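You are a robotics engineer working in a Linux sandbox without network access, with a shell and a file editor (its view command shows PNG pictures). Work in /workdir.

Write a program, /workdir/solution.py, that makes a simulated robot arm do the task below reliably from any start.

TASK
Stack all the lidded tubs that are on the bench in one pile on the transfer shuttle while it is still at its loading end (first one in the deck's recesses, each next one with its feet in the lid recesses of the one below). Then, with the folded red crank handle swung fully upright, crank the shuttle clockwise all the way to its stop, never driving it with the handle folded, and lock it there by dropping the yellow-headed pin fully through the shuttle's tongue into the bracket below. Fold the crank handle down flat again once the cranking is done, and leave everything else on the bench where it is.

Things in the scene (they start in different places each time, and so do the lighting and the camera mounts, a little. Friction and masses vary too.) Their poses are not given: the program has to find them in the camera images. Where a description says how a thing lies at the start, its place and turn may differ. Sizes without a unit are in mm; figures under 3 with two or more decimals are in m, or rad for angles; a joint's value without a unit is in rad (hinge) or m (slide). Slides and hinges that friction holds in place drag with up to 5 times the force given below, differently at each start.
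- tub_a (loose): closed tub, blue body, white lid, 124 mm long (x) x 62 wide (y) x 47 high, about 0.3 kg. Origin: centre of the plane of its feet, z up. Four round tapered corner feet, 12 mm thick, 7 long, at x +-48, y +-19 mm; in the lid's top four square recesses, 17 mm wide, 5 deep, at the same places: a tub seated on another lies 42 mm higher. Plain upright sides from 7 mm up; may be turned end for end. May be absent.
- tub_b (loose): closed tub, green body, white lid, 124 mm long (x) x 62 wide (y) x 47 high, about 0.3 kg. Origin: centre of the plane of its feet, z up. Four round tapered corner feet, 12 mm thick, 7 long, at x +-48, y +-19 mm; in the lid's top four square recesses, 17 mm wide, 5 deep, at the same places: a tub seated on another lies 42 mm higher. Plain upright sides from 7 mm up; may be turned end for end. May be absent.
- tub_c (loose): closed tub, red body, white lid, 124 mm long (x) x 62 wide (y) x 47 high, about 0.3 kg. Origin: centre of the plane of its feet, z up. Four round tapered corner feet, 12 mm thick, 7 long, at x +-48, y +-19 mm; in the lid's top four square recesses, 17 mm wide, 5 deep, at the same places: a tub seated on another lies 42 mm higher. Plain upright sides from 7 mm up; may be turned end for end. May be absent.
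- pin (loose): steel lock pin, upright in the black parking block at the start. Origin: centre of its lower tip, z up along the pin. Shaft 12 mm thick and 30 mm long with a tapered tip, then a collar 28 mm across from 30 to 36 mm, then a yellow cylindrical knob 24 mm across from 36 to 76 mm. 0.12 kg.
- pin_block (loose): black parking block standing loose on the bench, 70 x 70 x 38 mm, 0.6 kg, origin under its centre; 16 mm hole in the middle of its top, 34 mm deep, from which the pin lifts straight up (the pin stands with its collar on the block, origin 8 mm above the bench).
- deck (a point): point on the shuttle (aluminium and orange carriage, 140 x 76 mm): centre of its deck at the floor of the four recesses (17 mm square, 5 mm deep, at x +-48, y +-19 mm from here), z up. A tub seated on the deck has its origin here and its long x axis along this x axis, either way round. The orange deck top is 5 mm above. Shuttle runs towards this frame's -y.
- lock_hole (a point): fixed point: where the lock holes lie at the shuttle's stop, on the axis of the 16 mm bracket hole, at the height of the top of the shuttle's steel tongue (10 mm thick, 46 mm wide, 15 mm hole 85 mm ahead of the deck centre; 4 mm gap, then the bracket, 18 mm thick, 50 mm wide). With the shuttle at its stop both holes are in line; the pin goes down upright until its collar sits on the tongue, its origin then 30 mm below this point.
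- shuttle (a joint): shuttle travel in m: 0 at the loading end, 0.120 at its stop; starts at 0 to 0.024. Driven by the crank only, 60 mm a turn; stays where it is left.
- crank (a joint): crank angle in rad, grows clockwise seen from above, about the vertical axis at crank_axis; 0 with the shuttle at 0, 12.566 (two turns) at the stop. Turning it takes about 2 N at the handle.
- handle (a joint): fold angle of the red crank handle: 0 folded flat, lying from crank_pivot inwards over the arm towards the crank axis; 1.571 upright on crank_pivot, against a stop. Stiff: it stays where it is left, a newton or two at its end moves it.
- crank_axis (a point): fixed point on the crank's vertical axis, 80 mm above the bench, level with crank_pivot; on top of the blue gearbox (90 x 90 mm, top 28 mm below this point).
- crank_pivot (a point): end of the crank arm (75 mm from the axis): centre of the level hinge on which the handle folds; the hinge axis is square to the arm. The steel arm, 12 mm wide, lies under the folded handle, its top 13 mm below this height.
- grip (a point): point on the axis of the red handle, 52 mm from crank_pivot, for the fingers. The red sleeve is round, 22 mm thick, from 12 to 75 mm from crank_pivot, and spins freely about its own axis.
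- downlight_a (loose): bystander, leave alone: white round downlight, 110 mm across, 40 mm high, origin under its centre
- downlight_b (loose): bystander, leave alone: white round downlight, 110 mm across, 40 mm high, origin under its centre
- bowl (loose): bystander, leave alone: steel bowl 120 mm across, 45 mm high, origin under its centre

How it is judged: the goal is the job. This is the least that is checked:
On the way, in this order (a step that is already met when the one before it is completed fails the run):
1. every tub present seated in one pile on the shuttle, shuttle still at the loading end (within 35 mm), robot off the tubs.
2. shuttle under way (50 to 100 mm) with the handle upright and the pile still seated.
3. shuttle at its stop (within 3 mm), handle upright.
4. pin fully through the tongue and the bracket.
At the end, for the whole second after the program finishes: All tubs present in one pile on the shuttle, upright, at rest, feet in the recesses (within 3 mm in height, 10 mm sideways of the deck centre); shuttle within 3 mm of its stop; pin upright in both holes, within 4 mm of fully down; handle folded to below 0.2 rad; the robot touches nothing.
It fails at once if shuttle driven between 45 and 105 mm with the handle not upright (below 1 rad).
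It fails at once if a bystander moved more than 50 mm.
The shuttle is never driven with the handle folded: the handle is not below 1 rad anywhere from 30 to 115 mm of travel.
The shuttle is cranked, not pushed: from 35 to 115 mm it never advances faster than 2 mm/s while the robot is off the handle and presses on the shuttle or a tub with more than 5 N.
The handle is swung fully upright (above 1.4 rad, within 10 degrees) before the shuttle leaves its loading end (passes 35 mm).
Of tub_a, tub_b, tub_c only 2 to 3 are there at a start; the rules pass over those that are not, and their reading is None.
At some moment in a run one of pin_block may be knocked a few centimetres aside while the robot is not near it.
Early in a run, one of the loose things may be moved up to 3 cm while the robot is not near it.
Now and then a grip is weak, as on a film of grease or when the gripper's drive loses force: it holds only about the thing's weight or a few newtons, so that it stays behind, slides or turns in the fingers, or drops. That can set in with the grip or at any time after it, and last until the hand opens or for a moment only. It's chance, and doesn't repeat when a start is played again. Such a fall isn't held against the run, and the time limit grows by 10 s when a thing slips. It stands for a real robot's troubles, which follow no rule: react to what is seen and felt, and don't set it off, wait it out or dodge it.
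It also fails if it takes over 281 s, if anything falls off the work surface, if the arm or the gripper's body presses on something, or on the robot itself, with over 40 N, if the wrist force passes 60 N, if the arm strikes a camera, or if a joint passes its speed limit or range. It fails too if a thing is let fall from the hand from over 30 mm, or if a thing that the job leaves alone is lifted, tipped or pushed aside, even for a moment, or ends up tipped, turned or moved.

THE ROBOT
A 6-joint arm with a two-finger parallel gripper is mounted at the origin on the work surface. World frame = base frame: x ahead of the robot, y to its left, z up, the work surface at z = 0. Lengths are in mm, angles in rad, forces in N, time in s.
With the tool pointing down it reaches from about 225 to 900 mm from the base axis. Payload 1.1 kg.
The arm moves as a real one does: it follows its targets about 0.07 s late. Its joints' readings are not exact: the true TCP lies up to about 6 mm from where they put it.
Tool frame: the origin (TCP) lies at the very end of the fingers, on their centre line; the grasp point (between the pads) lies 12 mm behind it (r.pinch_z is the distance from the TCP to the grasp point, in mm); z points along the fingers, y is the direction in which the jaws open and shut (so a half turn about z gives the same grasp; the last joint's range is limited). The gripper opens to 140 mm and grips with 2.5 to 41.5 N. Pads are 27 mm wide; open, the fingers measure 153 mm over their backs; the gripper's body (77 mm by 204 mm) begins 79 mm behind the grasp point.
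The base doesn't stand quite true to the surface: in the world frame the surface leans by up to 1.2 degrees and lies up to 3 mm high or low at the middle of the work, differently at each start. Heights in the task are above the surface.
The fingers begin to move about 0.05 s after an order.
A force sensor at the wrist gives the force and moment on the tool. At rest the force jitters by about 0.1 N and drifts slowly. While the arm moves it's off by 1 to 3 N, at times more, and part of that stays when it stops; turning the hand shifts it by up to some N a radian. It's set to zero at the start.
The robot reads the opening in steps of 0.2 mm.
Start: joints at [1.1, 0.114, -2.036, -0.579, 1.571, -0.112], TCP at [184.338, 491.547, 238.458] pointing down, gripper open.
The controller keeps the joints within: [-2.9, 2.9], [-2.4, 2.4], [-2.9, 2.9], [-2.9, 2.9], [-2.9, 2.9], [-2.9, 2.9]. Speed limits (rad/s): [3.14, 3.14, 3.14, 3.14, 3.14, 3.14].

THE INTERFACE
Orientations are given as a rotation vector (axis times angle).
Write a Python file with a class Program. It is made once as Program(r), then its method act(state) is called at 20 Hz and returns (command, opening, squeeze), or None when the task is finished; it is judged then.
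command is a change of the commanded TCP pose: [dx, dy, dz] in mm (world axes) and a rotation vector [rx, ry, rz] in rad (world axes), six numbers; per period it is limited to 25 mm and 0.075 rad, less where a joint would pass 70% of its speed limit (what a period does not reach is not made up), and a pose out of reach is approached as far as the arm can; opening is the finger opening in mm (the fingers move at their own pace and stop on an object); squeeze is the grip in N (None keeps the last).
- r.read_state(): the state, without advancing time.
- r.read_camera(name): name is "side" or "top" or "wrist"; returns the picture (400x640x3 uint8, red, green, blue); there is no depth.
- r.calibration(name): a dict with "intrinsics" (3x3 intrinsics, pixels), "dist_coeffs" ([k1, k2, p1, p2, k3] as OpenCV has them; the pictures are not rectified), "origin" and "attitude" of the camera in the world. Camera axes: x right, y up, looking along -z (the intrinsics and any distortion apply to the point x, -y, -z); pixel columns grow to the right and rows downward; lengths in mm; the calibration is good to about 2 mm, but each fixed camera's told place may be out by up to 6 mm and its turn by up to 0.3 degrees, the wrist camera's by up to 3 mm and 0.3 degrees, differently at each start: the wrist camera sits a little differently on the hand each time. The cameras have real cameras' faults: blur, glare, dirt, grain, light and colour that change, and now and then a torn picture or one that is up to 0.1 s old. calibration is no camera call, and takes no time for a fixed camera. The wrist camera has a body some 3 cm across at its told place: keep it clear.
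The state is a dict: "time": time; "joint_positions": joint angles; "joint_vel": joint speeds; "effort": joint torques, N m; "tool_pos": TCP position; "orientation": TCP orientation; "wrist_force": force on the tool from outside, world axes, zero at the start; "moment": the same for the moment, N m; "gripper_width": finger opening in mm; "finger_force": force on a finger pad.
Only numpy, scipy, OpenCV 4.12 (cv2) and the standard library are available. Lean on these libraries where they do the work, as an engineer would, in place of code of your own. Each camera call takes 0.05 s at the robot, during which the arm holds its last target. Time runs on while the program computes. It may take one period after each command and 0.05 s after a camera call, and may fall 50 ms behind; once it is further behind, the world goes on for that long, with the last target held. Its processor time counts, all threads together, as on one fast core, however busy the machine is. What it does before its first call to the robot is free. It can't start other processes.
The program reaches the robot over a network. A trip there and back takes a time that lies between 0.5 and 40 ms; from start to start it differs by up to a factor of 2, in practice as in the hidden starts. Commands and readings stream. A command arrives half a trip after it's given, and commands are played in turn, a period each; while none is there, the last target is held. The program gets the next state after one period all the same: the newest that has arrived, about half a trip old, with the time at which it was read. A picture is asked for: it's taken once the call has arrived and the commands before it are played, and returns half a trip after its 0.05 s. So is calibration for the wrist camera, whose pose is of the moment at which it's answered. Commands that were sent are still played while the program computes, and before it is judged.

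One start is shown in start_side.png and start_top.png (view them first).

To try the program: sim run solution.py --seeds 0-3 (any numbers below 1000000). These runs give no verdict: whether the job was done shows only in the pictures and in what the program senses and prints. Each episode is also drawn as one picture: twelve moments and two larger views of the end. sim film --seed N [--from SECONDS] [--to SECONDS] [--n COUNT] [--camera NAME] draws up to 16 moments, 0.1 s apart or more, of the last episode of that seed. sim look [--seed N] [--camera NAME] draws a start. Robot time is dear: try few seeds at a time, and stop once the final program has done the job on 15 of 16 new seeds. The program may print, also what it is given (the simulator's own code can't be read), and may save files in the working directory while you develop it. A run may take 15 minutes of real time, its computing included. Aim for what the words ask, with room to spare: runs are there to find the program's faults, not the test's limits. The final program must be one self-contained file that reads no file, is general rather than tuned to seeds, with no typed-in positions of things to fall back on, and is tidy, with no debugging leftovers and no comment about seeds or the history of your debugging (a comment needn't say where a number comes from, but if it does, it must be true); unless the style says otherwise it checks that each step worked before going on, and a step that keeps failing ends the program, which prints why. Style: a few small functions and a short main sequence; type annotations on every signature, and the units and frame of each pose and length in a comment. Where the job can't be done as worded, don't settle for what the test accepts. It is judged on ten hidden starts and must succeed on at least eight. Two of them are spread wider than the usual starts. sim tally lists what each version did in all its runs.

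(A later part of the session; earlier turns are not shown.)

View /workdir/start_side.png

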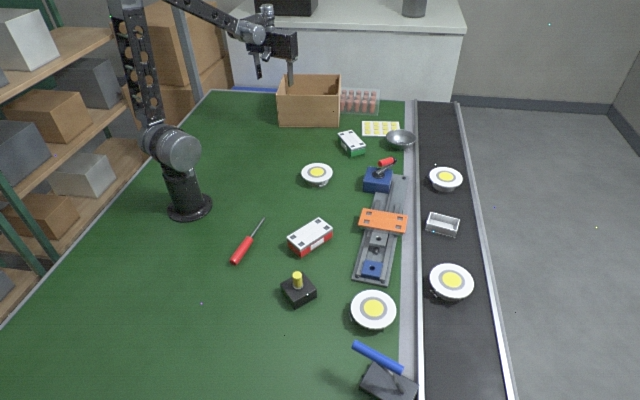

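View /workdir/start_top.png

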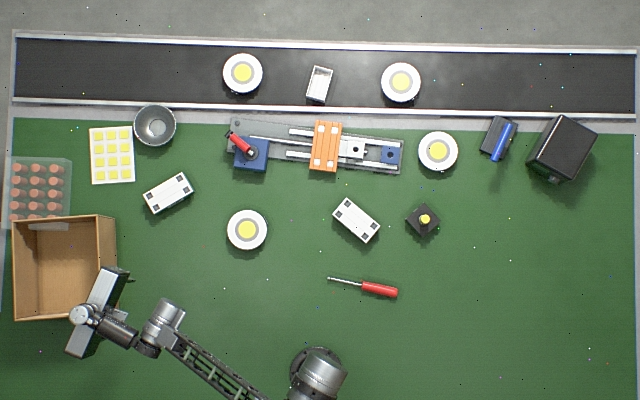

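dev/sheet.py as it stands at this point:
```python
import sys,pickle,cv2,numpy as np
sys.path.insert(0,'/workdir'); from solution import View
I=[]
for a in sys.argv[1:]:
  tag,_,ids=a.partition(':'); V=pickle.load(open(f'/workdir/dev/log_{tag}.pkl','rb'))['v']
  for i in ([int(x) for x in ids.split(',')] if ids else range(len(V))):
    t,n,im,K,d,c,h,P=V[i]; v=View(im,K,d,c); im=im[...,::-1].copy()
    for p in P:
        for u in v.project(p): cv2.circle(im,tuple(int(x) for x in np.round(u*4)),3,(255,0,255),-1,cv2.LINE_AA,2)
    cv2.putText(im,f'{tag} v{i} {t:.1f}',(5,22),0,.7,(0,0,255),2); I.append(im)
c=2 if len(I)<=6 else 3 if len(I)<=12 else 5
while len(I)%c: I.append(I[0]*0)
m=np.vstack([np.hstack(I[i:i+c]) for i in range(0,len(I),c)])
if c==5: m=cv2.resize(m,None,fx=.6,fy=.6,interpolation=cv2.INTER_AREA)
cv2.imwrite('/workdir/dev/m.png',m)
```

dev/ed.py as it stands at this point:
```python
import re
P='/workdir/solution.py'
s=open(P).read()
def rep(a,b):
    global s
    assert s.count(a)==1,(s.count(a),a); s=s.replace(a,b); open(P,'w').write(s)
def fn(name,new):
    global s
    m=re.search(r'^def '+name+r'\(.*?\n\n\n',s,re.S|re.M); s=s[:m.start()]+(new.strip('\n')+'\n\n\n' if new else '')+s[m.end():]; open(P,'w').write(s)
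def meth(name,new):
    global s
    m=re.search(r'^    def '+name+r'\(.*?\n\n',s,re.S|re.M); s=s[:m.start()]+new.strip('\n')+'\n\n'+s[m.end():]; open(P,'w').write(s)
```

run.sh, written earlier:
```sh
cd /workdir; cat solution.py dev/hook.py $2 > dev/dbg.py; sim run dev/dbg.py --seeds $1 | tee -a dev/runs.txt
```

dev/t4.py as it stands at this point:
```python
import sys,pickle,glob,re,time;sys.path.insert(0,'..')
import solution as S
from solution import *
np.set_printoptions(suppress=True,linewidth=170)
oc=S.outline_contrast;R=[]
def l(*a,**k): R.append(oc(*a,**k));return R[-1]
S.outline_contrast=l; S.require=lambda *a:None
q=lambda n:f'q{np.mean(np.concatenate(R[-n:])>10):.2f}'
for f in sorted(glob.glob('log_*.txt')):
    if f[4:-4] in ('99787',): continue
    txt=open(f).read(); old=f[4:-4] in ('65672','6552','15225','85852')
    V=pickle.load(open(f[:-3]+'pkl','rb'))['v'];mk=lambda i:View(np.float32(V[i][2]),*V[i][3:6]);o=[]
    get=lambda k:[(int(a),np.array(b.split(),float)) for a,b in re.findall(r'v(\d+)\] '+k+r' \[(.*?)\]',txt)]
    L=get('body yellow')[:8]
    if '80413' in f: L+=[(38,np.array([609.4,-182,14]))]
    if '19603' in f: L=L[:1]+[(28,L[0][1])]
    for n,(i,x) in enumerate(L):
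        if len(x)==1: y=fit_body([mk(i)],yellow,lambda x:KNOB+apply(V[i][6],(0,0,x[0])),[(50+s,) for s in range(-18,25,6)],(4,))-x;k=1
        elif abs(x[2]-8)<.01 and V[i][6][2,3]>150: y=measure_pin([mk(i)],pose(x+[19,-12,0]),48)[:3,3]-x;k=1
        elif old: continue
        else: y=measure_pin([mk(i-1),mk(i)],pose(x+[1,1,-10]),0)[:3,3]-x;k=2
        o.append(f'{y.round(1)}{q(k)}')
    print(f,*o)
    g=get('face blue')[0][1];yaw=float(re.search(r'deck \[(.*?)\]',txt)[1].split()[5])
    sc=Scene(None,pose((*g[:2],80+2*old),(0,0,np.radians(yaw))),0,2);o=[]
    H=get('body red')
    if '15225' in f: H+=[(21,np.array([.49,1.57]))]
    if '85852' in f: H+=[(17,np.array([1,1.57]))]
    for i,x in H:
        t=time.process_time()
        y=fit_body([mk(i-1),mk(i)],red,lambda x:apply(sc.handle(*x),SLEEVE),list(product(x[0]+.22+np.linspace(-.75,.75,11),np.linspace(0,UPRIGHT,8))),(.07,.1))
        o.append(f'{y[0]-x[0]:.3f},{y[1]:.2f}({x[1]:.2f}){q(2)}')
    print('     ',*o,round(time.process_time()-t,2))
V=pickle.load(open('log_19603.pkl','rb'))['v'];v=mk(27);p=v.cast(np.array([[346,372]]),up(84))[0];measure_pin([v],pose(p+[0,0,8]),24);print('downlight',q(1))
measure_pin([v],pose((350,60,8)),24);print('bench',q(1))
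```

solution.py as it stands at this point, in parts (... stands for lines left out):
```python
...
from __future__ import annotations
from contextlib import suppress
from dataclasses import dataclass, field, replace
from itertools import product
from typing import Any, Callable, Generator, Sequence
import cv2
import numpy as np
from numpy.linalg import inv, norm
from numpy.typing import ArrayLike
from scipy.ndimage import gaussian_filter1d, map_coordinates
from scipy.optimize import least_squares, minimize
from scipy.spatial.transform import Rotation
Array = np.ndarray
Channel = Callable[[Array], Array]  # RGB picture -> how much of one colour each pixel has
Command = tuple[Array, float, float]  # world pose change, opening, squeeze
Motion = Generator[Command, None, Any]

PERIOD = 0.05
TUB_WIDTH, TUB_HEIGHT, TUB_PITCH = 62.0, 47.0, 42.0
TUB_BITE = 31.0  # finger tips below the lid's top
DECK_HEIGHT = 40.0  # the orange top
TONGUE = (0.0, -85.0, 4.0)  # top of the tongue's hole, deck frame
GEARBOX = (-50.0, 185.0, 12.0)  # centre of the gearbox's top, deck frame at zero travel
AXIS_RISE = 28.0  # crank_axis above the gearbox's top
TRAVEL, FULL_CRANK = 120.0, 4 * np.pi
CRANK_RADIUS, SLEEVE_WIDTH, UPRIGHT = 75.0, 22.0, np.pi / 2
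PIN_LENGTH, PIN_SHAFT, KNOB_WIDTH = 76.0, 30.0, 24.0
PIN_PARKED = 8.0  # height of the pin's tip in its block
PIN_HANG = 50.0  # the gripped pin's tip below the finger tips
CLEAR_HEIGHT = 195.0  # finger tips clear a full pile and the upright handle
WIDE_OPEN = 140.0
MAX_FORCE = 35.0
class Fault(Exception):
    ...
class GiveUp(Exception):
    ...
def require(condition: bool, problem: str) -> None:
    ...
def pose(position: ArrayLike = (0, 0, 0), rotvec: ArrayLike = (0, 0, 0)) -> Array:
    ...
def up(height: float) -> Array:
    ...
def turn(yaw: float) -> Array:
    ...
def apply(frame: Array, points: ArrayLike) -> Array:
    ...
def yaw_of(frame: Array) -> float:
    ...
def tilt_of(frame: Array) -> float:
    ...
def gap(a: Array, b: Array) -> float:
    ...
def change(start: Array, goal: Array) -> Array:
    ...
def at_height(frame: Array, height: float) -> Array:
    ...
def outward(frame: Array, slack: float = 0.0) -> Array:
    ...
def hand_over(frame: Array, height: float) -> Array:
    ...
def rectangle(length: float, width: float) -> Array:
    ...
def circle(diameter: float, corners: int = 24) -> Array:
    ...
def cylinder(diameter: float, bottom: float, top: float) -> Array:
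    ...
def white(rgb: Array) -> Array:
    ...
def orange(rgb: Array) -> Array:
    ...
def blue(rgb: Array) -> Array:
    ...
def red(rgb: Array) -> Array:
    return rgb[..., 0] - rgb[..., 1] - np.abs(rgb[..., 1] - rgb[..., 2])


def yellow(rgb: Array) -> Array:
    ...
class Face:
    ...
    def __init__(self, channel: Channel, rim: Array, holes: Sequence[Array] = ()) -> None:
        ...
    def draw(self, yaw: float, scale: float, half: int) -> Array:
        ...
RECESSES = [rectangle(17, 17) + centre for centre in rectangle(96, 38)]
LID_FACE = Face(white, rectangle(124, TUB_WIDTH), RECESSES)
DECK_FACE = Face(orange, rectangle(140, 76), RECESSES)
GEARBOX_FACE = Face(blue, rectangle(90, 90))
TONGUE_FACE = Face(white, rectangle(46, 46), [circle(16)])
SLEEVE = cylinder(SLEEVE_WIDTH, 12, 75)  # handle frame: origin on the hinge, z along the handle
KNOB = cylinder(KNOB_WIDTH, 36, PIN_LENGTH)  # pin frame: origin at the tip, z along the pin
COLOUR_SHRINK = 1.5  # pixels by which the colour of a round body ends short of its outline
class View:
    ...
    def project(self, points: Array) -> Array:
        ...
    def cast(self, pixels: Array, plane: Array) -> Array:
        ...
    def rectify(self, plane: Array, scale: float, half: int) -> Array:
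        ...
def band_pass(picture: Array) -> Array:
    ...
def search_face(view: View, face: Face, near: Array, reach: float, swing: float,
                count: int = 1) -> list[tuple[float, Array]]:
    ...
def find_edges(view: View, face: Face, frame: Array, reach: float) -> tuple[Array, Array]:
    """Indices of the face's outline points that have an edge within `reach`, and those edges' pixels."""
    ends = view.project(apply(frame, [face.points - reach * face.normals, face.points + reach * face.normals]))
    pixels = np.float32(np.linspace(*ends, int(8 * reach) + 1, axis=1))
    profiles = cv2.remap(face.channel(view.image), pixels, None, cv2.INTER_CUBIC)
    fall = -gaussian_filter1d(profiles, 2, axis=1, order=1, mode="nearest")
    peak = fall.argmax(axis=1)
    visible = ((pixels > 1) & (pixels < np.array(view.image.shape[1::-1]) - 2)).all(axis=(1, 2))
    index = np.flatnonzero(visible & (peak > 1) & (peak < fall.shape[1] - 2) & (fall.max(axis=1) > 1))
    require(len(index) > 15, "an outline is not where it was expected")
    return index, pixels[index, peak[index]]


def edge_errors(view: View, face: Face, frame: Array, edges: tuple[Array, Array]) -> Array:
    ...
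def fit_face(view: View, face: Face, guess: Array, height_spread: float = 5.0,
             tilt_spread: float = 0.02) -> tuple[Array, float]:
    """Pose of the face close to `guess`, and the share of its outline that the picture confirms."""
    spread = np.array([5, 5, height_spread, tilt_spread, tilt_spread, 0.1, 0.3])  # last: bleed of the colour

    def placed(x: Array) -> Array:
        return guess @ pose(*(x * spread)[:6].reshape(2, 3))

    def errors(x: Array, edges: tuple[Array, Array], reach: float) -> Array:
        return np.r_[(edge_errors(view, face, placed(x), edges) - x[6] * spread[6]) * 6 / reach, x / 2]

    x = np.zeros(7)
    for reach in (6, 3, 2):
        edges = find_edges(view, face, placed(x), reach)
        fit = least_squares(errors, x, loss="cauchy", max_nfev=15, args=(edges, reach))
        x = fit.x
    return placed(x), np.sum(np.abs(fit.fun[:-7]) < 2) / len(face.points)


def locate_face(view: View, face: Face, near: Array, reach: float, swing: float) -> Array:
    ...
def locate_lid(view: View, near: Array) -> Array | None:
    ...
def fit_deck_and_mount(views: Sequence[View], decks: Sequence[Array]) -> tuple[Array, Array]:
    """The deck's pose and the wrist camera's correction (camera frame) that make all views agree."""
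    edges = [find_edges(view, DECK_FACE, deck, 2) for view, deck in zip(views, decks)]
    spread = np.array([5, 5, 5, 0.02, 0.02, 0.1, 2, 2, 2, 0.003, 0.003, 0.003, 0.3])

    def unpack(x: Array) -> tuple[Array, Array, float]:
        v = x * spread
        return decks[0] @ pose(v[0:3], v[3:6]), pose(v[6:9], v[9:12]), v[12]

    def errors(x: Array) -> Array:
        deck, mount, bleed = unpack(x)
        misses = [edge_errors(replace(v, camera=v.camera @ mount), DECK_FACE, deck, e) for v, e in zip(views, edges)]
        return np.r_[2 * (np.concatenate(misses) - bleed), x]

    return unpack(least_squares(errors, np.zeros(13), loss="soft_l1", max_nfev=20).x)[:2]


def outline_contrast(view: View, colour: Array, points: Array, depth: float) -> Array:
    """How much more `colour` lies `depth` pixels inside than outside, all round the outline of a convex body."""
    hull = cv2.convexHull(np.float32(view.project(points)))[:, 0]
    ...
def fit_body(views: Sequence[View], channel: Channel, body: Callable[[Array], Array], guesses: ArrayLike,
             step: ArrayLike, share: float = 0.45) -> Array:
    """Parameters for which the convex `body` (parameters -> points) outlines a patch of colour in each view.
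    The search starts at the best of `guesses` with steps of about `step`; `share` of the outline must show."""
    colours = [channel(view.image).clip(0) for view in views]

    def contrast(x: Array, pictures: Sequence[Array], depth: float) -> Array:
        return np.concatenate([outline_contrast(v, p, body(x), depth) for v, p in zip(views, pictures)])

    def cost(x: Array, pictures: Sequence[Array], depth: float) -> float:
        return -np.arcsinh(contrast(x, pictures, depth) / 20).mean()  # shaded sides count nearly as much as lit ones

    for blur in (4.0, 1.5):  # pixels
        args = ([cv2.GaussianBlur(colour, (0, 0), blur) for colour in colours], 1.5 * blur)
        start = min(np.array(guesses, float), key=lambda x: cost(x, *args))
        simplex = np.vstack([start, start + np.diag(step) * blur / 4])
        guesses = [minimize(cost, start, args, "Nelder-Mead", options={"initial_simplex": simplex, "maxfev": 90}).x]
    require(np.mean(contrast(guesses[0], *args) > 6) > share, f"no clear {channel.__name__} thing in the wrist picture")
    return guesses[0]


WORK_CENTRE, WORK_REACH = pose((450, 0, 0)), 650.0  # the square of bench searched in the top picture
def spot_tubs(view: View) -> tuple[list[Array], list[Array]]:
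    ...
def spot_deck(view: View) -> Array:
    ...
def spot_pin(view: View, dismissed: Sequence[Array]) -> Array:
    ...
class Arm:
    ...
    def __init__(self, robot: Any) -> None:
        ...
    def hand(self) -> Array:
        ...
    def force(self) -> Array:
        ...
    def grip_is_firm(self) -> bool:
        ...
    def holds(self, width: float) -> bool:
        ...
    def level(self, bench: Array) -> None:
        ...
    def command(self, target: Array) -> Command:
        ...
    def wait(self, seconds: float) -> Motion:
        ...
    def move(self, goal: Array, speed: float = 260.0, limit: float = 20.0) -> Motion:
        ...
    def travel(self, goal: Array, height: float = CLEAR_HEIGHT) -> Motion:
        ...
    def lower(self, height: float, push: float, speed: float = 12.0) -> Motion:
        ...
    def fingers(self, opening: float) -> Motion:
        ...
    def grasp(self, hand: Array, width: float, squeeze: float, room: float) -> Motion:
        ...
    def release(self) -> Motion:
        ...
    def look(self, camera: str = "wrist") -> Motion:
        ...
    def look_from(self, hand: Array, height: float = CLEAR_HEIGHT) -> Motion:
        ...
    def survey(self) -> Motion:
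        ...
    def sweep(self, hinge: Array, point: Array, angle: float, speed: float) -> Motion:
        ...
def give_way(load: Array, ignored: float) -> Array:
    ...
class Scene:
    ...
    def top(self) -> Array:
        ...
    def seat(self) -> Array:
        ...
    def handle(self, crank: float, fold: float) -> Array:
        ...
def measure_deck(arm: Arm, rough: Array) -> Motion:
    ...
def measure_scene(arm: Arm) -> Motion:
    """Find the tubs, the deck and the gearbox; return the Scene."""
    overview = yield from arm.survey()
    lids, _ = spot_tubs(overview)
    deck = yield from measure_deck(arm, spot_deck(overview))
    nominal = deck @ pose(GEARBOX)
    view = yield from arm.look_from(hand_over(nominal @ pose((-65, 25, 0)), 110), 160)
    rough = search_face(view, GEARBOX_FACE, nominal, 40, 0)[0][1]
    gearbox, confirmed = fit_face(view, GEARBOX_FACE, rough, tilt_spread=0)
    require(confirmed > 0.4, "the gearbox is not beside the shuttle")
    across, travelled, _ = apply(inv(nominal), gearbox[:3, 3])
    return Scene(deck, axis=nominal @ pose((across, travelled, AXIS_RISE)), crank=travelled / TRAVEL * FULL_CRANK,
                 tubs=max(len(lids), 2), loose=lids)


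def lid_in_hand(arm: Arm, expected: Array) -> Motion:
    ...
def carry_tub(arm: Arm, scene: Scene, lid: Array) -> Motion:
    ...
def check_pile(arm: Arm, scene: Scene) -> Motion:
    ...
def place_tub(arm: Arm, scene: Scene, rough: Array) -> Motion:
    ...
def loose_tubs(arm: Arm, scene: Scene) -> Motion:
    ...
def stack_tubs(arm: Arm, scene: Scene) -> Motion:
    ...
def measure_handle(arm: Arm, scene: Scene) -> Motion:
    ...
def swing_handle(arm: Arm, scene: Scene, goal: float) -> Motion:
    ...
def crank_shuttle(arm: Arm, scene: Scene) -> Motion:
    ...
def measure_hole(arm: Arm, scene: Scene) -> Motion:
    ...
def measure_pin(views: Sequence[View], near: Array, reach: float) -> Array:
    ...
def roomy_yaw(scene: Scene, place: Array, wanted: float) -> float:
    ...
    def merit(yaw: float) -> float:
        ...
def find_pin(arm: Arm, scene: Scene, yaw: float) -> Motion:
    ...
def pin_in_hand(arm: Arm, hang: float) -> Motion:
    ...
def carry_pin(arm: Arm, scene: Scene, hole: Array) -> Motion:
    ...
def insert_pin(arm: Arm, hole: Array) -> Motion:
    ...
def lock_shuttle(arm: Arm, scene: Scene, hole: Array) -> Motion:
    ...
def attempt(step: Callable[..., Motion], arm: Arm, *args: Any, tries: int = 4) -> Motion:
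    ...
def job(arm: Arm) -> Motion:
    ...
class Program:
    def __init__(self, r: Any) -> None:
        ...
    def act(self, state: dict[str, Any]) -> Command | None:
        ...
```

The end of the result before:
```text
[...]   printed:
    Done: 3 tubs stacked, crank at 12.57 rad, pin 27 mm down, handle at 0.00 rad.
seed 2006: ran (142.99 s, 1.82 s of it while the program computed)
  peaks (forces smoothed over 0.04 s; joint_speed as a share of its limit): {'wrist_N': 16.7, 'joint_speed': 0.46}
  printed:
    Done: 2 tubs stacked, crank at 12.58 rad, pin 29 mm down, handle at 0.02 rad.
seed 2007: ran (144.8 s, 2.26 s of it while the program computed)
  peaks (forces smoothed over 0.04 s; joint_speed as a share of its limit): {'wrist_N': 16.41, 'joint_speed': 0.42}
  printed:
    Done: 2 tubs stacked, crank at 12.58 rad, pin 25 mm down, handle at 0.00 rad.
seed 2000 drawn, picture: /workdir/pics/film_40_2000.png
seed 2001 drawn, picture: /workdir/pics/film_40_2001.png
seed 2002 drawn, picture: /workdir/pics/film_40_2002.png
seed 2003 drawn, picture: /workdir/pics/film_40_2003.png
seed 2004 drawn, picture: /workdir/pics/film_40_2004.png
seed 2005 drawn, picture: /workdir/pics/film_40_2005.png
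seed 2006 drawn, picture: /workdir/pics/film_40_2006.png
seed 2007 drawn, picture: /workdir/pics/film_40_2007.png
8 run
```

```bash
cd /workdir/dev; bash run.sh 2004,2007 | grep -v peaks; for t in $(ls -t log_*.txt | head -2); do echo $t; head -5 $t; tail -16 $t | cut -c1-110; done
```

View /workdir/pics/film_40_2004.png

```text
seed 2004: ran (104.53 s, 2.01 s of it while the program computed)
  printed:
    tag 26129
    86 s, crank_shuttle: no clear red thing in the wrist picture
    89 s, crank_shuttle: no clear red thing in the wrist picture
    92 s, crank_shuttle: no clear red thing in the wrist picture
    96 s, crank_shuttle: no clear red thing in the wrist picture
    99 s, crank_shuttle: no clear red thing in the wrist picture
    102 s, crank_shuttle: no clear red thing in the wrist picture
    Stopped: crank_shuttle failed 6 times.
seed 2007: ran (144.59 s, 2.0 s of it while the program computed)
  printed:
    tag 13151
    Done: 2 tubs stacked, crank at 12.57 rad, pin 26 mm down, handle at 0.00 rad.
seed 2004 drawn, picture: /workdir/pics/film_42_2004.png
seed 2007 drawn, picture: /workdir/pics/film_42_2007.png
2 run
log_13151.txt
[9.7 v3] face orange [606.7  -87.9   38.2    0.97  -0.25   2.34] 1.0 d [-0.6 -0.6 -1.8]
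[9.7 v3] face orange [603.5  -88.8   38.     0.84   0.05   2.46] 1.0 d [-1.5  1.2 -2. ]
[9.7 v3] face orange [601.8  -86.6   37.9    1.23  -0.37   2.43] 0.96 d [-0.6  1.  -2.1]
deck [604.3  -86.6   37.6    1.34  -0.52   2.44] mount [-1.4   0.7   0.3   0.35 -0.21 -0.05]
[12.4 v4] face blue [544.9  117.2   46.1   -0.     0.     2.41] 0.88 d [-0.8  1.1 -5.9]
[45.6 v12] face white [605.2  -85.9  123.8   -0.48   0.17   2.45] 0.99 d [ 0.9  0.7 -0.2]
[54.3 v15] body red [ 2.246 -0.029] hand [457.1 184.1 195.4]
[68.2 v17] body red [2.262 1.552] hand [458.8 186.7 195. ]
[90.5 v19] body red [12.578  1.563] hand [446.2 224.3 195.5]
[92.9 v20] face white [ 610.   -184.    125.     -0.24    0.14    2.49] 1.0 d [-0.2 -1.2  1. ]
[96.0 v21] face white [ 613.1 -268.5   44.    -0.     0.   -87.5] 0.96 d [1.7 1.8 0. ]
[104.2 v23] body yellow [463.641 323.93    8.   ] hand [448.6 362.1 195.4]
[105.9 v24] body yellow [463.717 324.072   5.888] hand [463.6 323.8 104.7]
[110.7 v25] body yellow [52.115] hand [463.6 324.4  70.8]
[115.3 v26] body yellow [52.341] hand [ 613.3 -268.3  128.6]
[119.9 v26] lower from [ 613.1 -268.5  106.3] to [ 614.3 -268.8   69.2] min 57.3
[120.2 v27] body yellow [52.254] hand [ 613.4 -268.3   69.2]
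[124.7 v29] body yellow [ 612.9   -268.761   18.049] hand [ 693.7 -264.3  154.8]
[129.1 v31] body red [12.578  1.563] hand [446.4 224.5 194.9]
[142.9 v33] body red [12.571 -0.004] hand [446.8 224.7 195.9]
!! Done: 2 tubs stacked, crank at 12.57 rad, pin 26 mm down, handle at 0.00 rad.
log_26129.txt
[9.5 v3] face orange [657.4  -49.9   38.     0.4    0.53   2.57] 1.0 d [ 0.1  0.3 -2. ]
[9.5 v3] face orange [658.6  -49.8   37.7    0.53   0.5    2.59] 1.0 d [-1.2  0.2 -2.3]
[9.5 v3] face orange [659.2  -51.3   37.8    0.41   0.44   2.67] 1.0 d [-0.8  1.2 -2.2]
deck [658.1  -50.8   37.8    0.39   0.33   2.63] mount [0.7  1.1  0.2  0.08 0.06 0.  ]
[12.1 v4] face blue [598.8  144.1   49.7   -0.     0.     2.81] 0.82 d [-0.2 -0.  -2.3]
[40.1 v11] face white [658.1  -50.1  155.    -0.85  -0.28   2.77] 0.66 d [0.2 0.3 0.6]
[42.9 v11] lower from [659.  -50.4 103.2] to [660.3 -49.9  94. ] min 88.2
[45.5 v12] face white [658.3  -49.5  124.1   -0.1   -0.25   2.48] 0.98 d [ 0.4 -1.1  0.1]
[48.8 v13] face white [ 419.1  -483.9    49.2    -0.12   -0.14   34.34] 1.0 d [ 2.  -0.2  2.2]
[54.1 v14] face white [ 418.4  -484.     63.6    -0.06   -0.35   34.38] 0.7 d [-0.6 -0.3  0.3]
[57.3 v15] face white [658.2  -49.7  196.6   -0.48  -0.33   2.7 ] 0.61 d [0.2 0.1 0.1]
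[60.2 v15] lower from [659.  -50.3 145.8] to [660.6 -50.  136.1] min 130.8
[62.8 v16] face white [658.4  -49.5  166.1    0.01  -0.26   2.64] 0.98 d [ 0.4 -1.2  0.1]
[71.9 v19] body red [1.279 0.105] hand [675.1 268.9 196.7]
!! 86 s, crank_shuttle: no clear red thing in the wrist picture
!! 89 s, crank_shuttle: no clear red thing in the wrist picture
!! 92 s, crank_shuttle: no clear red thing in the wrist picture
!! 96 s, crank_shuttle: no clear red thing in the wrist picture
!! 99 s, crank_shuttle: no clear red thing in the wrist picture
!! 102 s, crank_shuttle: no clear red thing in the wrist picture
!! Stopped: crank_shuttle failed 6 times.
```

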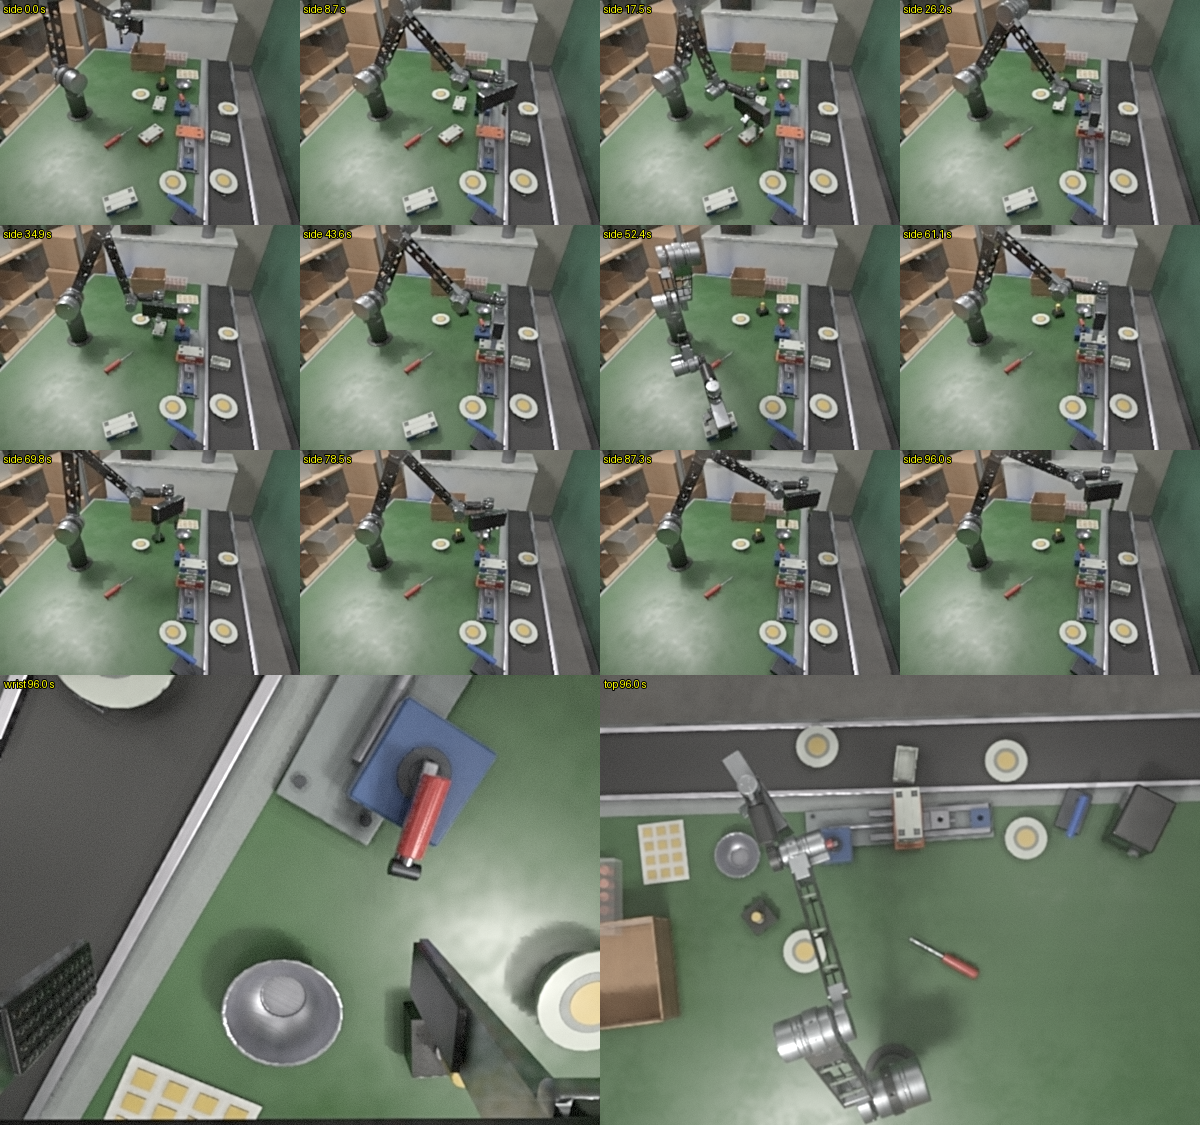

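```bash
cd /workdir; python3 dev/sheet.py 26129:18,19,20,21 13151:28,29; cd dev; python3 -c "
import sys,pickle;sys.path.insert(0,'..')
from solution import *
V=pickle.load(open('log_26129.pkl','rb'))['v']
cv2.imwrite('m0.png',np.vstack([np.hstack([np.uint8((red(np.float32(V[i][2]))*3).clip(0,255)) for i in r]) for r in [(18,19),(20,21)]]))"
```

View /workdir/dev/m.png

View /workdir/dev/m0.png

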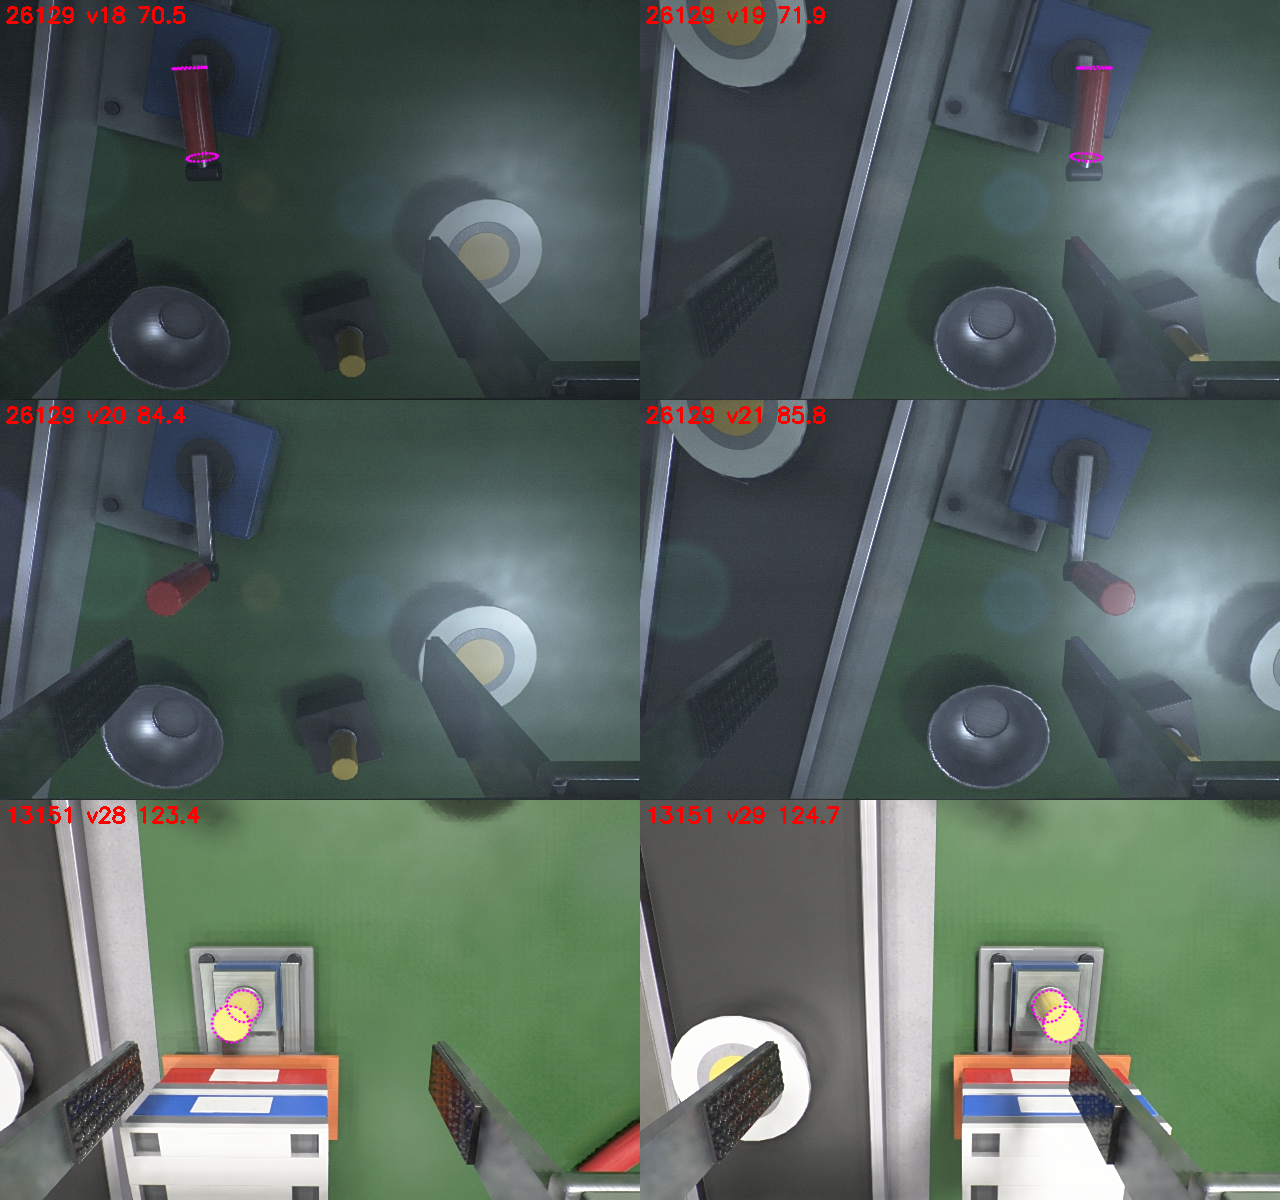

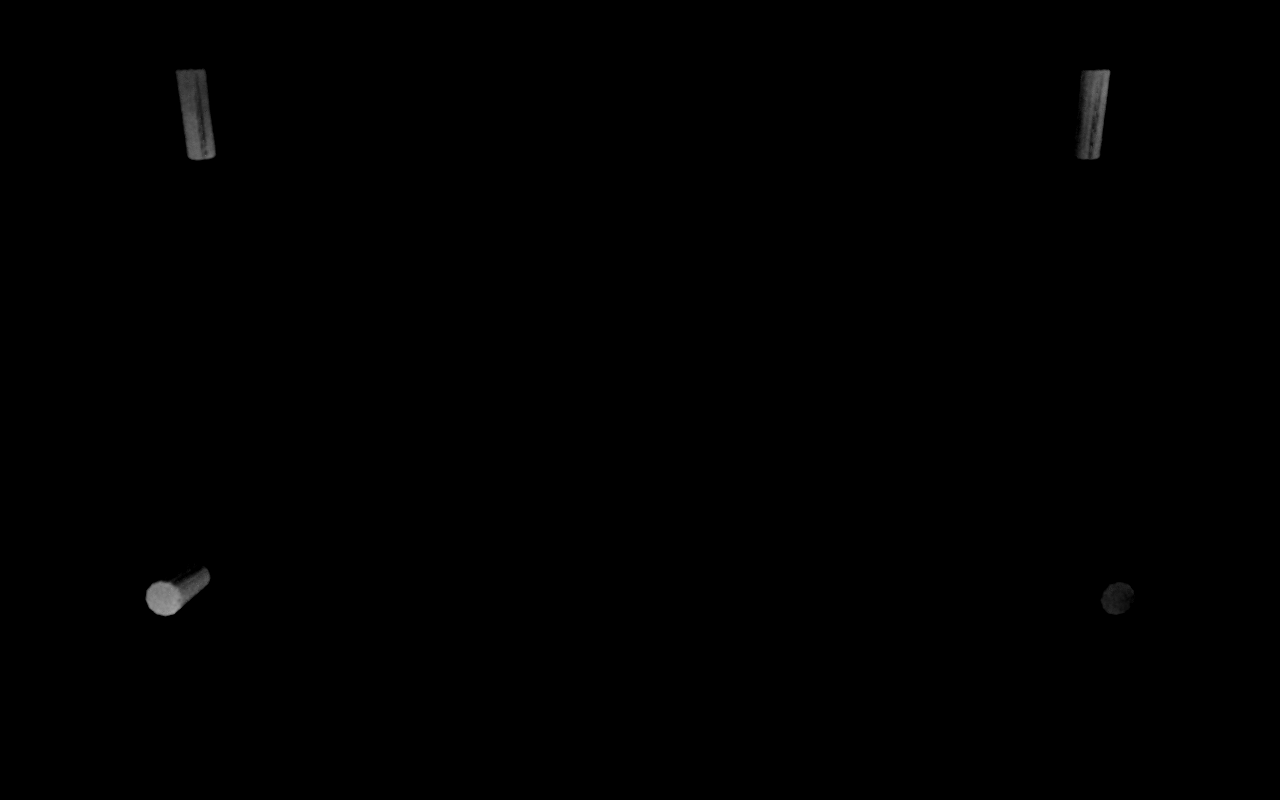

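```bash
cd /workdir/dev; cat > e10.py <<'E'
from ed import *
rep('rgb[..., 0] - rgb[..., 1] - np.abs(rgb[..., 1] - rgb[..., 2])','rgb[..., 0] - 0.7 * rgb[..., 1] - 0.3 * rgb[..., 2]')
rep('channel(view.image).clip(0) for view in views]','channel(view.image).clip(-40) for view in views]  # a colour cast can push it below zero')
rep('(0.0, -85.0, 4.0)','(0.0, -85.0, 5.0)')
rep('> 6) > share','> 4) > share')
E
python3 e10.py; cat > t7.py <<'E'
import sys,pickle,glob,re,time;sys.path.insert(0,'..')
import solution as S
from solution import *
cv2.setNumThreads(1)
np.set_printoptions(suppress=True,linewidth=170)
oc=S.outline_contrast;R=[]
def l(*a,**k): R.append(oc(*a,**k));del R[:-2];return R[-1]
S.outline_contrast=l
q=lambda n:np.mean(np.concatenate(R[-n:])>4)
mode=sys.argv[1];rng=np.random.default_rng(0)
def deg(im):
    im=np.float32(im);g=im.mean()
    if mode=='blue': im=im*(35/g)*[.85,1,1.15]+[30,38,48]
    if mode=='warm': im=im*(150/g)*[1.15,1,.8]+[35,28,15]
    if mode=='blur': im=cv2.GaussianBlur(im*(60/g),(0,0),1.5)+rng.normal(0,4,im.shape)
    return np.float32(np.clip(im,0,255).round())
O={}
def rec(k,f,i,fn):
    try: e,c=fn()
    except Fault as x: e,c=99,0
    O.setdefault(k,[]).append((round(float(e),2),round(float(c),2),f[4:-4],i))
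for f in sorted(glob.glob('log_*.txt')):
    if f[4:-4] in ('99787','65672','6552','15225','85852') or (mode!='none' and '26129' in f): continue
    txt=open(f).read()
    V=pickle.load(open(f[:-3]+'pkl','rb'))['v'];mk=lambda i:View(deg(V[i][2]),*V[i][3:6])
    get=lambda k:[(int(a),np.array(b.split(),float)) for a,b in re.findall(r'v(\d+)\] '+k+r' \[(.*?)\]',txt)]
    for i,x in get('body yellow')[:7]:
        if len(x)==1: rec('hang',f,i,lambda:(abs(fit_body([mk(i)],yellow,lambda x:KNOB+apply(V[i][6],(0,0,x[0])),[(50+s,) for s in range(-18,25,6)],(4,))-x)[0],q(1)))
        elif abs(x[2]-8)<.01 and V[i][6][2,3]>150: rec('far',f,i,lambda:(norm(measure_pin([mk(i)],pose(x+[19,-12,0]),40)[:3,3]-x),q(1)))
        else: rec('stereo',f,i,lambda:(norm(measure_pin([mk(i-1),mk(i)],pose(x+[1,1,-3]),0)[:3,3]-x),q(2)))
    g=get('face blue')[0][1];yaw=float(re.search(r'deck \[(.*?)\]',txt)[1].split()[5])
    sc=Scene(None,pose((*g[:2],80),(0,0,np.radians(yaw))),0,2)
    H=get('body red')+[(21,np.array([1.28,1.57]))]*('26129' in f)
    for i,x in H: rec('handle',f,i,lambda:(abs(fit_body([mk(i-1),mk(i)],red,lambda x:apply(sc.handle(*x),SLEEVE),list(product(x[0]+.22+np.linspace(-.75,.75,11),np.linspace(0,UPRIGHT,8))),(.07,.1))-x).max(),q(2)))
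    def face(i,x,F,**k):
        p=pose(x[:3],(0,0,np.radians(x[5])));v=mk(i);a,c=fit_face(v,F,p@pose((1,1,0)) if k else search_face(v,F,p@pose((9,9,2)),30,.15)[0][1]);return norm(a[:3,3]-x[:3]),c
    for n,(i,x) in enumerate(get('face orange')): rec('deck',f,n+1,lambda:face(n+1,x,DECK_FACE))
    W=get('face white')
    for i,x in (W[0],W[3]): rec('lid',f,i,lambda:face(i,x,LID_FACE))
    for i,x in W[1:3]: rec('held',f,i,lambda:face(i,x,LID_FACE,h=1))
    rec('gear',f,4,lambda:face(4,g,GEARBOX_FACE))
print(mode)
for k,v in O.items(): print(' ',k,len(v),'worst',sorted(v)[-3:],'lowq',sorted(x[1] for x in v)[:4])
E
for m in none blue warm blur; do OMP_NUM_THREADS=1 python3 t7.py $m > o_$m 2>&1 & done; wait; cat o_*
```

```text
blue
  far 19 worst [(0.7, 1.0, '74600', 27), (1.1, 1.0, '72700', 23), (99.0, 0.0, '80413', 27)] lowq [0.0, 1.0, 1.0, 1.0]
  stereo 24 worst [(2.08, 0.69, '80413', 28), (2.73, 1.0, '27636', 24), (3.34, 1.0, '47559', 24)] lowq [0.69, 0.76, 0.87, 0.88]
  hang 41 worst [(2.48, 0.84, '19312', 29), (3.34, 0.9, '80413', 34), (11.12, 0.71, '27636', 27)] lowq [0.6, 0.63, 0.65, 0.67]
  handle 80 worst [(0.03, 1.0, '47559', 33), (0.03, 1.0, '92284', 19), (0.03, 1.0, '94035', 29)] lowq [0.95, 0.95, 0.96, 0.98]
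  deck 51 worst [(0.95, 0.89, '19603', 3), (0.99, 0.98, '85821', 3), (1.02, 0.98, '66178', 2)] lowq [0.86, 0.89, 0.89, 0.9]
  lid 34 worst [(0.38, 0.99, '19603', 8), (9.96, 0.63, '13151', 8), (11.08, 0.63, '80413', 8)] lowq [0.63, 0.63, 0.94, 0.96]
  held 34 worst [(0.28, 0.64, '80413', 7), (0.28, 0.72, '47559', 6), (0.33, 0.63, '92284', 7)] lowq [0.55, 0.62, 0.63, 0.63]
  gear 17 worst [(5.83, 0.72, '24816', 4), (99.0, 0.0, '27636', 4), (99.0, 0.0, '47559', 4)] lowq [0.0, 0.0, 0.62, 0.72]
blur
  far 19 worst [(0.61, 1.0, '74600', 27), (1.02, 1.0, '72700', 23), (5.62, 1.0, '80413', 27)] lowq [1.0, 1.0, 1.0, 1.0]
  stereo 24 worst [(1.66, 1.0, '27636', 24), (1.83, 1.0, '80413', 28), (2.03, 1.0, '85821', 28)] lowq [0.85, 0.89, 0.94, 0.96]
  hang 41 worst [(1.09, 0.96, '59522', 27), (1.66, 0.93, '19312', 29), (10.48, 0.97, '27636', 27)] lowq [0.75, 0.79, 0.8, 0.83]
  handle 80 worst [(0.03, 1.0, '74600', 19), (0.03, 1.0, '92284', 19), (0.03, 1.0, '94035', 29)] lowq [0.98, 0.98, 0.99, 1.0]
  deck 51 worst [(1.47, 0.72, '94035', 1), (1.65, 0.75, '59522', 2), (2.01, 0.71, '72700', 2)] lowq [0.64, 0.64, 0.65, 0.65]
  lid 34 worst [(0.71, 0.95, '27636', 5), (0.75, 0.96, '74600', 5), (0.89, 0.9, '66504', 8)] lowq [0.84, 0.86, 0.86, 0.88]
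  held 34 worst [(0.29, 0.74, '74600', 7), (0.31, 0.71, '66504', 6), (0.34, 0.67, '13151', 7)] lowq [0.6, 0.65, 0.66, 0.66]
  gear 17 worst [(99.0, 0.0, '92284', 4), (99.0, 0.0, '94035', 4), (241.51, 0.12, '19603', 4)] lowq [0.0, 0.0, 0.0, 0.0]
none
  far 19 worst [(0.53, 1.0, '74600', 27), (0.92, 1.0, '72700', 23), (5.46, 1.0, '80413', 27)] lowq [1.0, 1.0, 1.0, 1.0]
  stereo 24 worst [(1.8, 1.0, '27636', 24), (2.06, 1.0, '80413', 28), (2.49, 1.0, '85821', 28)] lowq [0.97, 0.97, 0.98, 1.0]
  hang 41 worst [(1.22, 1.0, '92284', 29), (2.17, 1.0, '19312', 29), (10.34, 1.0, '27636', 27)] lowq [0.85, 0.85, 0.91, 0.95]
  handle 82 worst [(0.03, 1.0, '74600', 19), (0.03, 1.0, '92284', 19), (0.03, 1.0, '94035', 29)] lowq [1.0, 1.0, 1.0, 1.0]
  deck 54 worst [(0.13, 0.99, '80413', 1), (0.14, 1.0, '24816', 2), (0.14, 1.0, '72700', 2)] lowq [0.95, 0.96, 0.96, 0.96]
  lid 36 worst [(0.17, 1.0, '66504', 5), (0.18, 1.0, '68433', 5), (0.36, 1.0, '19603', 8)] lowq [0.98, 0.98, 0.98, 0.98]
  held 36 worst [(0.13, 0.71, '47559', 7), (0.14, 0.73, '66504', 6), (0.24, 0.71, '94035', 6)] lowq [0.65, 0.65, 0.68, 0.68]
  gear 18 worst [(4.42, 0.87, '24816', 4), (271.23, 0.94, '47559', 4), (280.73, 0.9, '26129', 4)] lowq [0.87, 0.89, 0.89, 0.9]
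warm
  far 19 worst [(0.69, 1.0, '74600', 27), (1.03, 1.0, '72700', 23), (5.21, 1.0, '80413', 27)] lowq [1.0, 1.0, 1.0, 1.0]
  stereo 24 worst [(2.8, 1.0, '80413', 28), (3.57, 1.0, '46140', 24), (5.46, 1.0, '27636', 24)] lowq [0.9, 0.94, 0.94, 0.94]
  hang 41 worst [(4.38, 0.64, '47559', 25), (4.42, 0.75, '85821', 29), (10.95, 0.93, '27636', 27)] lowq [0.64, 0.75, 0.76, 0.77]
  handle 80 worst [(0.04, 0.98, '92284', 19), (0.04, 1.0, '74600', 19), (0.04, 1.0, '94035', 29)] lowq [0.94, 0.94, 0.96, 0.97]
  deck 51 worst [(1.81, 0.82, '19603', 1), (1.9, 0.81, '85821', 3), (4.22, 0.91, '94035', 1)] lowq [0.74, 0.8, 0.81, 0.81]
  lid 34 worst [(0.32, 1.0, '59522', 5), (0.6, 0.96, '74600', 5), (0.7, 1.0, '59522', 8)] lowq [0.91, 0.96, 0.97, 0.98]
  held 34 worst [(0.25, 0.7, '94035', 6), (0.25, 0.74, '66504', 6), (0.31, 0.65, '59522', 6)] lowq [0.65, 0.65, 0.68, 0.68]
  gear 17 worst [(5.85, 0.88, '24816', 4), (273.31, 0.97, '47559', 4), (273.61, 0.95, '68433', 4)] lowq [0.87, 0.88, 0.89, 0.9]
```

```bash
cd /workdir/dev; cat > e11.py <<'E'
from ed import *
rep('''        return np.r_[(edge_errors(view, face, placed(x), edges) - x[6] * spread[6]) * 6 / reach, x / 2]
''','''        misses = (edge_errors(view, face, placed(x), edges) - x[6] * spread[6]) * 6 / reach
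        return np.r_[np.sign(misses) * np.sqrt(np.log1p(misses ** 2)), x / 2]  # Cauchy loss on the edges only
''')
rep('loss="cauchy", max_nfev=15','max_nfev=20')
rep('np.abs(fit.fun[:-7]) < 2)','np.abs(fit.fun[:-7]) < 1.3)')
rep('GEARBOX_FACE, rough, tilt_spread=0','GEARBOX_FACE, rough, height_spread=0, tilt_spread=0')
rep('require(confirmed > 0.4, "the gearbox','require(confirmed > 0.3, "the gearbox')
rep('(fall.max(axis=1) > 1))','(fall.max(axis=1) > 0.6))')
E
python3 e11.py; sed -i 's/30,.15)\[0\]\[1\]);return norm(a\[:3,3\]-x\[:3\]),c/30,.15)[0][1],**(dict(height_spread=0,tilt_spread=0) if F is GEARBOX_FACE else {}));return norm((a[:3,3]-x[:3])[:2 if F is GEARBOX_FACE else 3]),c/; s/face(4,g,GEAR/face(4,np.r_[g[:2],50,g[3:]],GEAR/' t7.py
for m in none blue warm blur; do OMP_NUM_THREADS=1 python3 t7.py $m > o_$m 2>&1 & done; wait; cat o_* | grep -vE 'far|stereo|hang|handle'
cat > t8.py <<'E'
import sys,pickle;sys.path.insert(0,'..')
from solution import *
for t,i,p,y in [('94035',19,(585,-164,47),.6),('94035',17,(654,-66,124),.09),('94035',8,(654,-66,82),.09),('66178',17,(628,59,124),.03)]:
    V=pickle.load(open(f'log_{t}.pkl','rb'))['v'];l=locate_lid(View(np.float32(V[i][2]),*V[i][3:6]),pose(p,(0,0,y)));print(None if l is None else (l[:3,3].round(1),round(tilt_of(l),2)))
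E
python3 t8.py
```

```text
blue
  deck 51 worst [(0.97, 0.93, '13151', 1), (0.98, 0.99, '85821', 3), (0.99, 0.89, '19603', 3)] lowq [0.89, 0.91, 0.91, 0.92]
  lid 34 worst [(0.41, 1.0, '19603', 8), (9.46, 0.66, '13151', 8), (10.92, 0.64, '80413', 8)] lowq [0.64, 0.66, 0.97, 0.97]
  held 34 worst [(0.28, 0.64, '80413', 7), (0.28, 0.75, '74600', 7), (0.37, 0.63, '92284', 7)] lowq [0.61, 0.63, 0.63, 0.64]
  gear 17 worst [(0.46, 0.86, '74600', 4), (0.49, 0.89, '13151', 4), (0.55, 0.86, '27636', 4)] lowq [0.68, 0.74, 0.8, 0.81]
blur
  deck 51 worst [(1.19, 0.72, '94035', 1), (1.37, 0.71, '19312', 1), (1.75, 0.72, '72700', 2)] lowq [0.64, 0.66, 0.68, 0.68]
  lid 34 worst [(0.74, 0.86, '80413', 5), (0.76, 0.96, '74600', 5), (0.9, 0.92, '66504', 8)] lowq [0.86, 0.87, 0.88, 0.9]
  held 34 worst [(0.32, 0.75, '74600', 7), (0.34, 0.71, '66504', 6), (0.39, 0.69, '13151', 7)] lowq [0.6, 0.65, 0.67, 0.67]
  gear 17 worst [(0.64, 0.61, '13151', 4), (0.81, 0.54, '47559', 4), (0.93, 0.54, '24816', 4)] lowq [0.54, 0.54, 0.57, 0.59]
none
  deck 54 worst [(0.12, 1.0, '80413', 1), (0.15, 1.0, '46140', 2), (0.18, 1.0, '85821', 3)] lowq [0.95, 0.96, 0.96, 0.96]
  lid 36 worst [(0.17, 1.0, '66504', 5), (0.18, 1.0, '68433', 5), (0.36, 1.0, '19603', 8)] lowq [0.98, 0.98, 0.98, 0.99]
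  held 36 worst [(0.13, 0.72, '47559', 7), (0.14, 0.73, '66504', 6), (0.24, 0.71, '94035', 6)] lowq [0.65, 0.66, 0.68, 0.68]
  gear 18 worst [(0.43, 0.92, '80413', 4), (0.44, 0.92, '13151', 4), (0.51, 0.88, '74600', 4)] lowq [0.83, 0.88, 0.9, 0.9]
warm
  deck 51 worst [(1.74, 0.82, '19603', 1), (1.96, 0.82, '85821', 3), (4.04, 0.91, '94035', 1)] lowq [0.75, 0.8, 0.82, 0.82]
  lid 34 worst [(0.31, 1.0, '59522', 5), (0.59, 0.96, '74600', 5), (0.73, 1.0, '59522', 8)] lowq [0.91, 0.96, 0.97, 0.98]
  held 34 worst [(0.26, 0.7, '94035', 6), (0.27, 0.7, '59522', 7), (0.29, 0.65, '59522', 6)] lowq [0.65, 0.65, 0.68, 0.68]
  gear 17 worst [(0.42, 0.9, '72700', 4), (0.43, 0.91, '66178', 4), (0.45, 0.9, '80413', 4)] lowq [0.81, 0.85, 0.88, 0.9]
(array([ 592.3, -160.8,   68.8]), 0.45)
(array([654.6, -62.6,  82.1]), 0.0)
(array([662.1, -60.1,  87.5]), 0.0)
(array([629.5,  61. ,  81.5]), 0.01)
```

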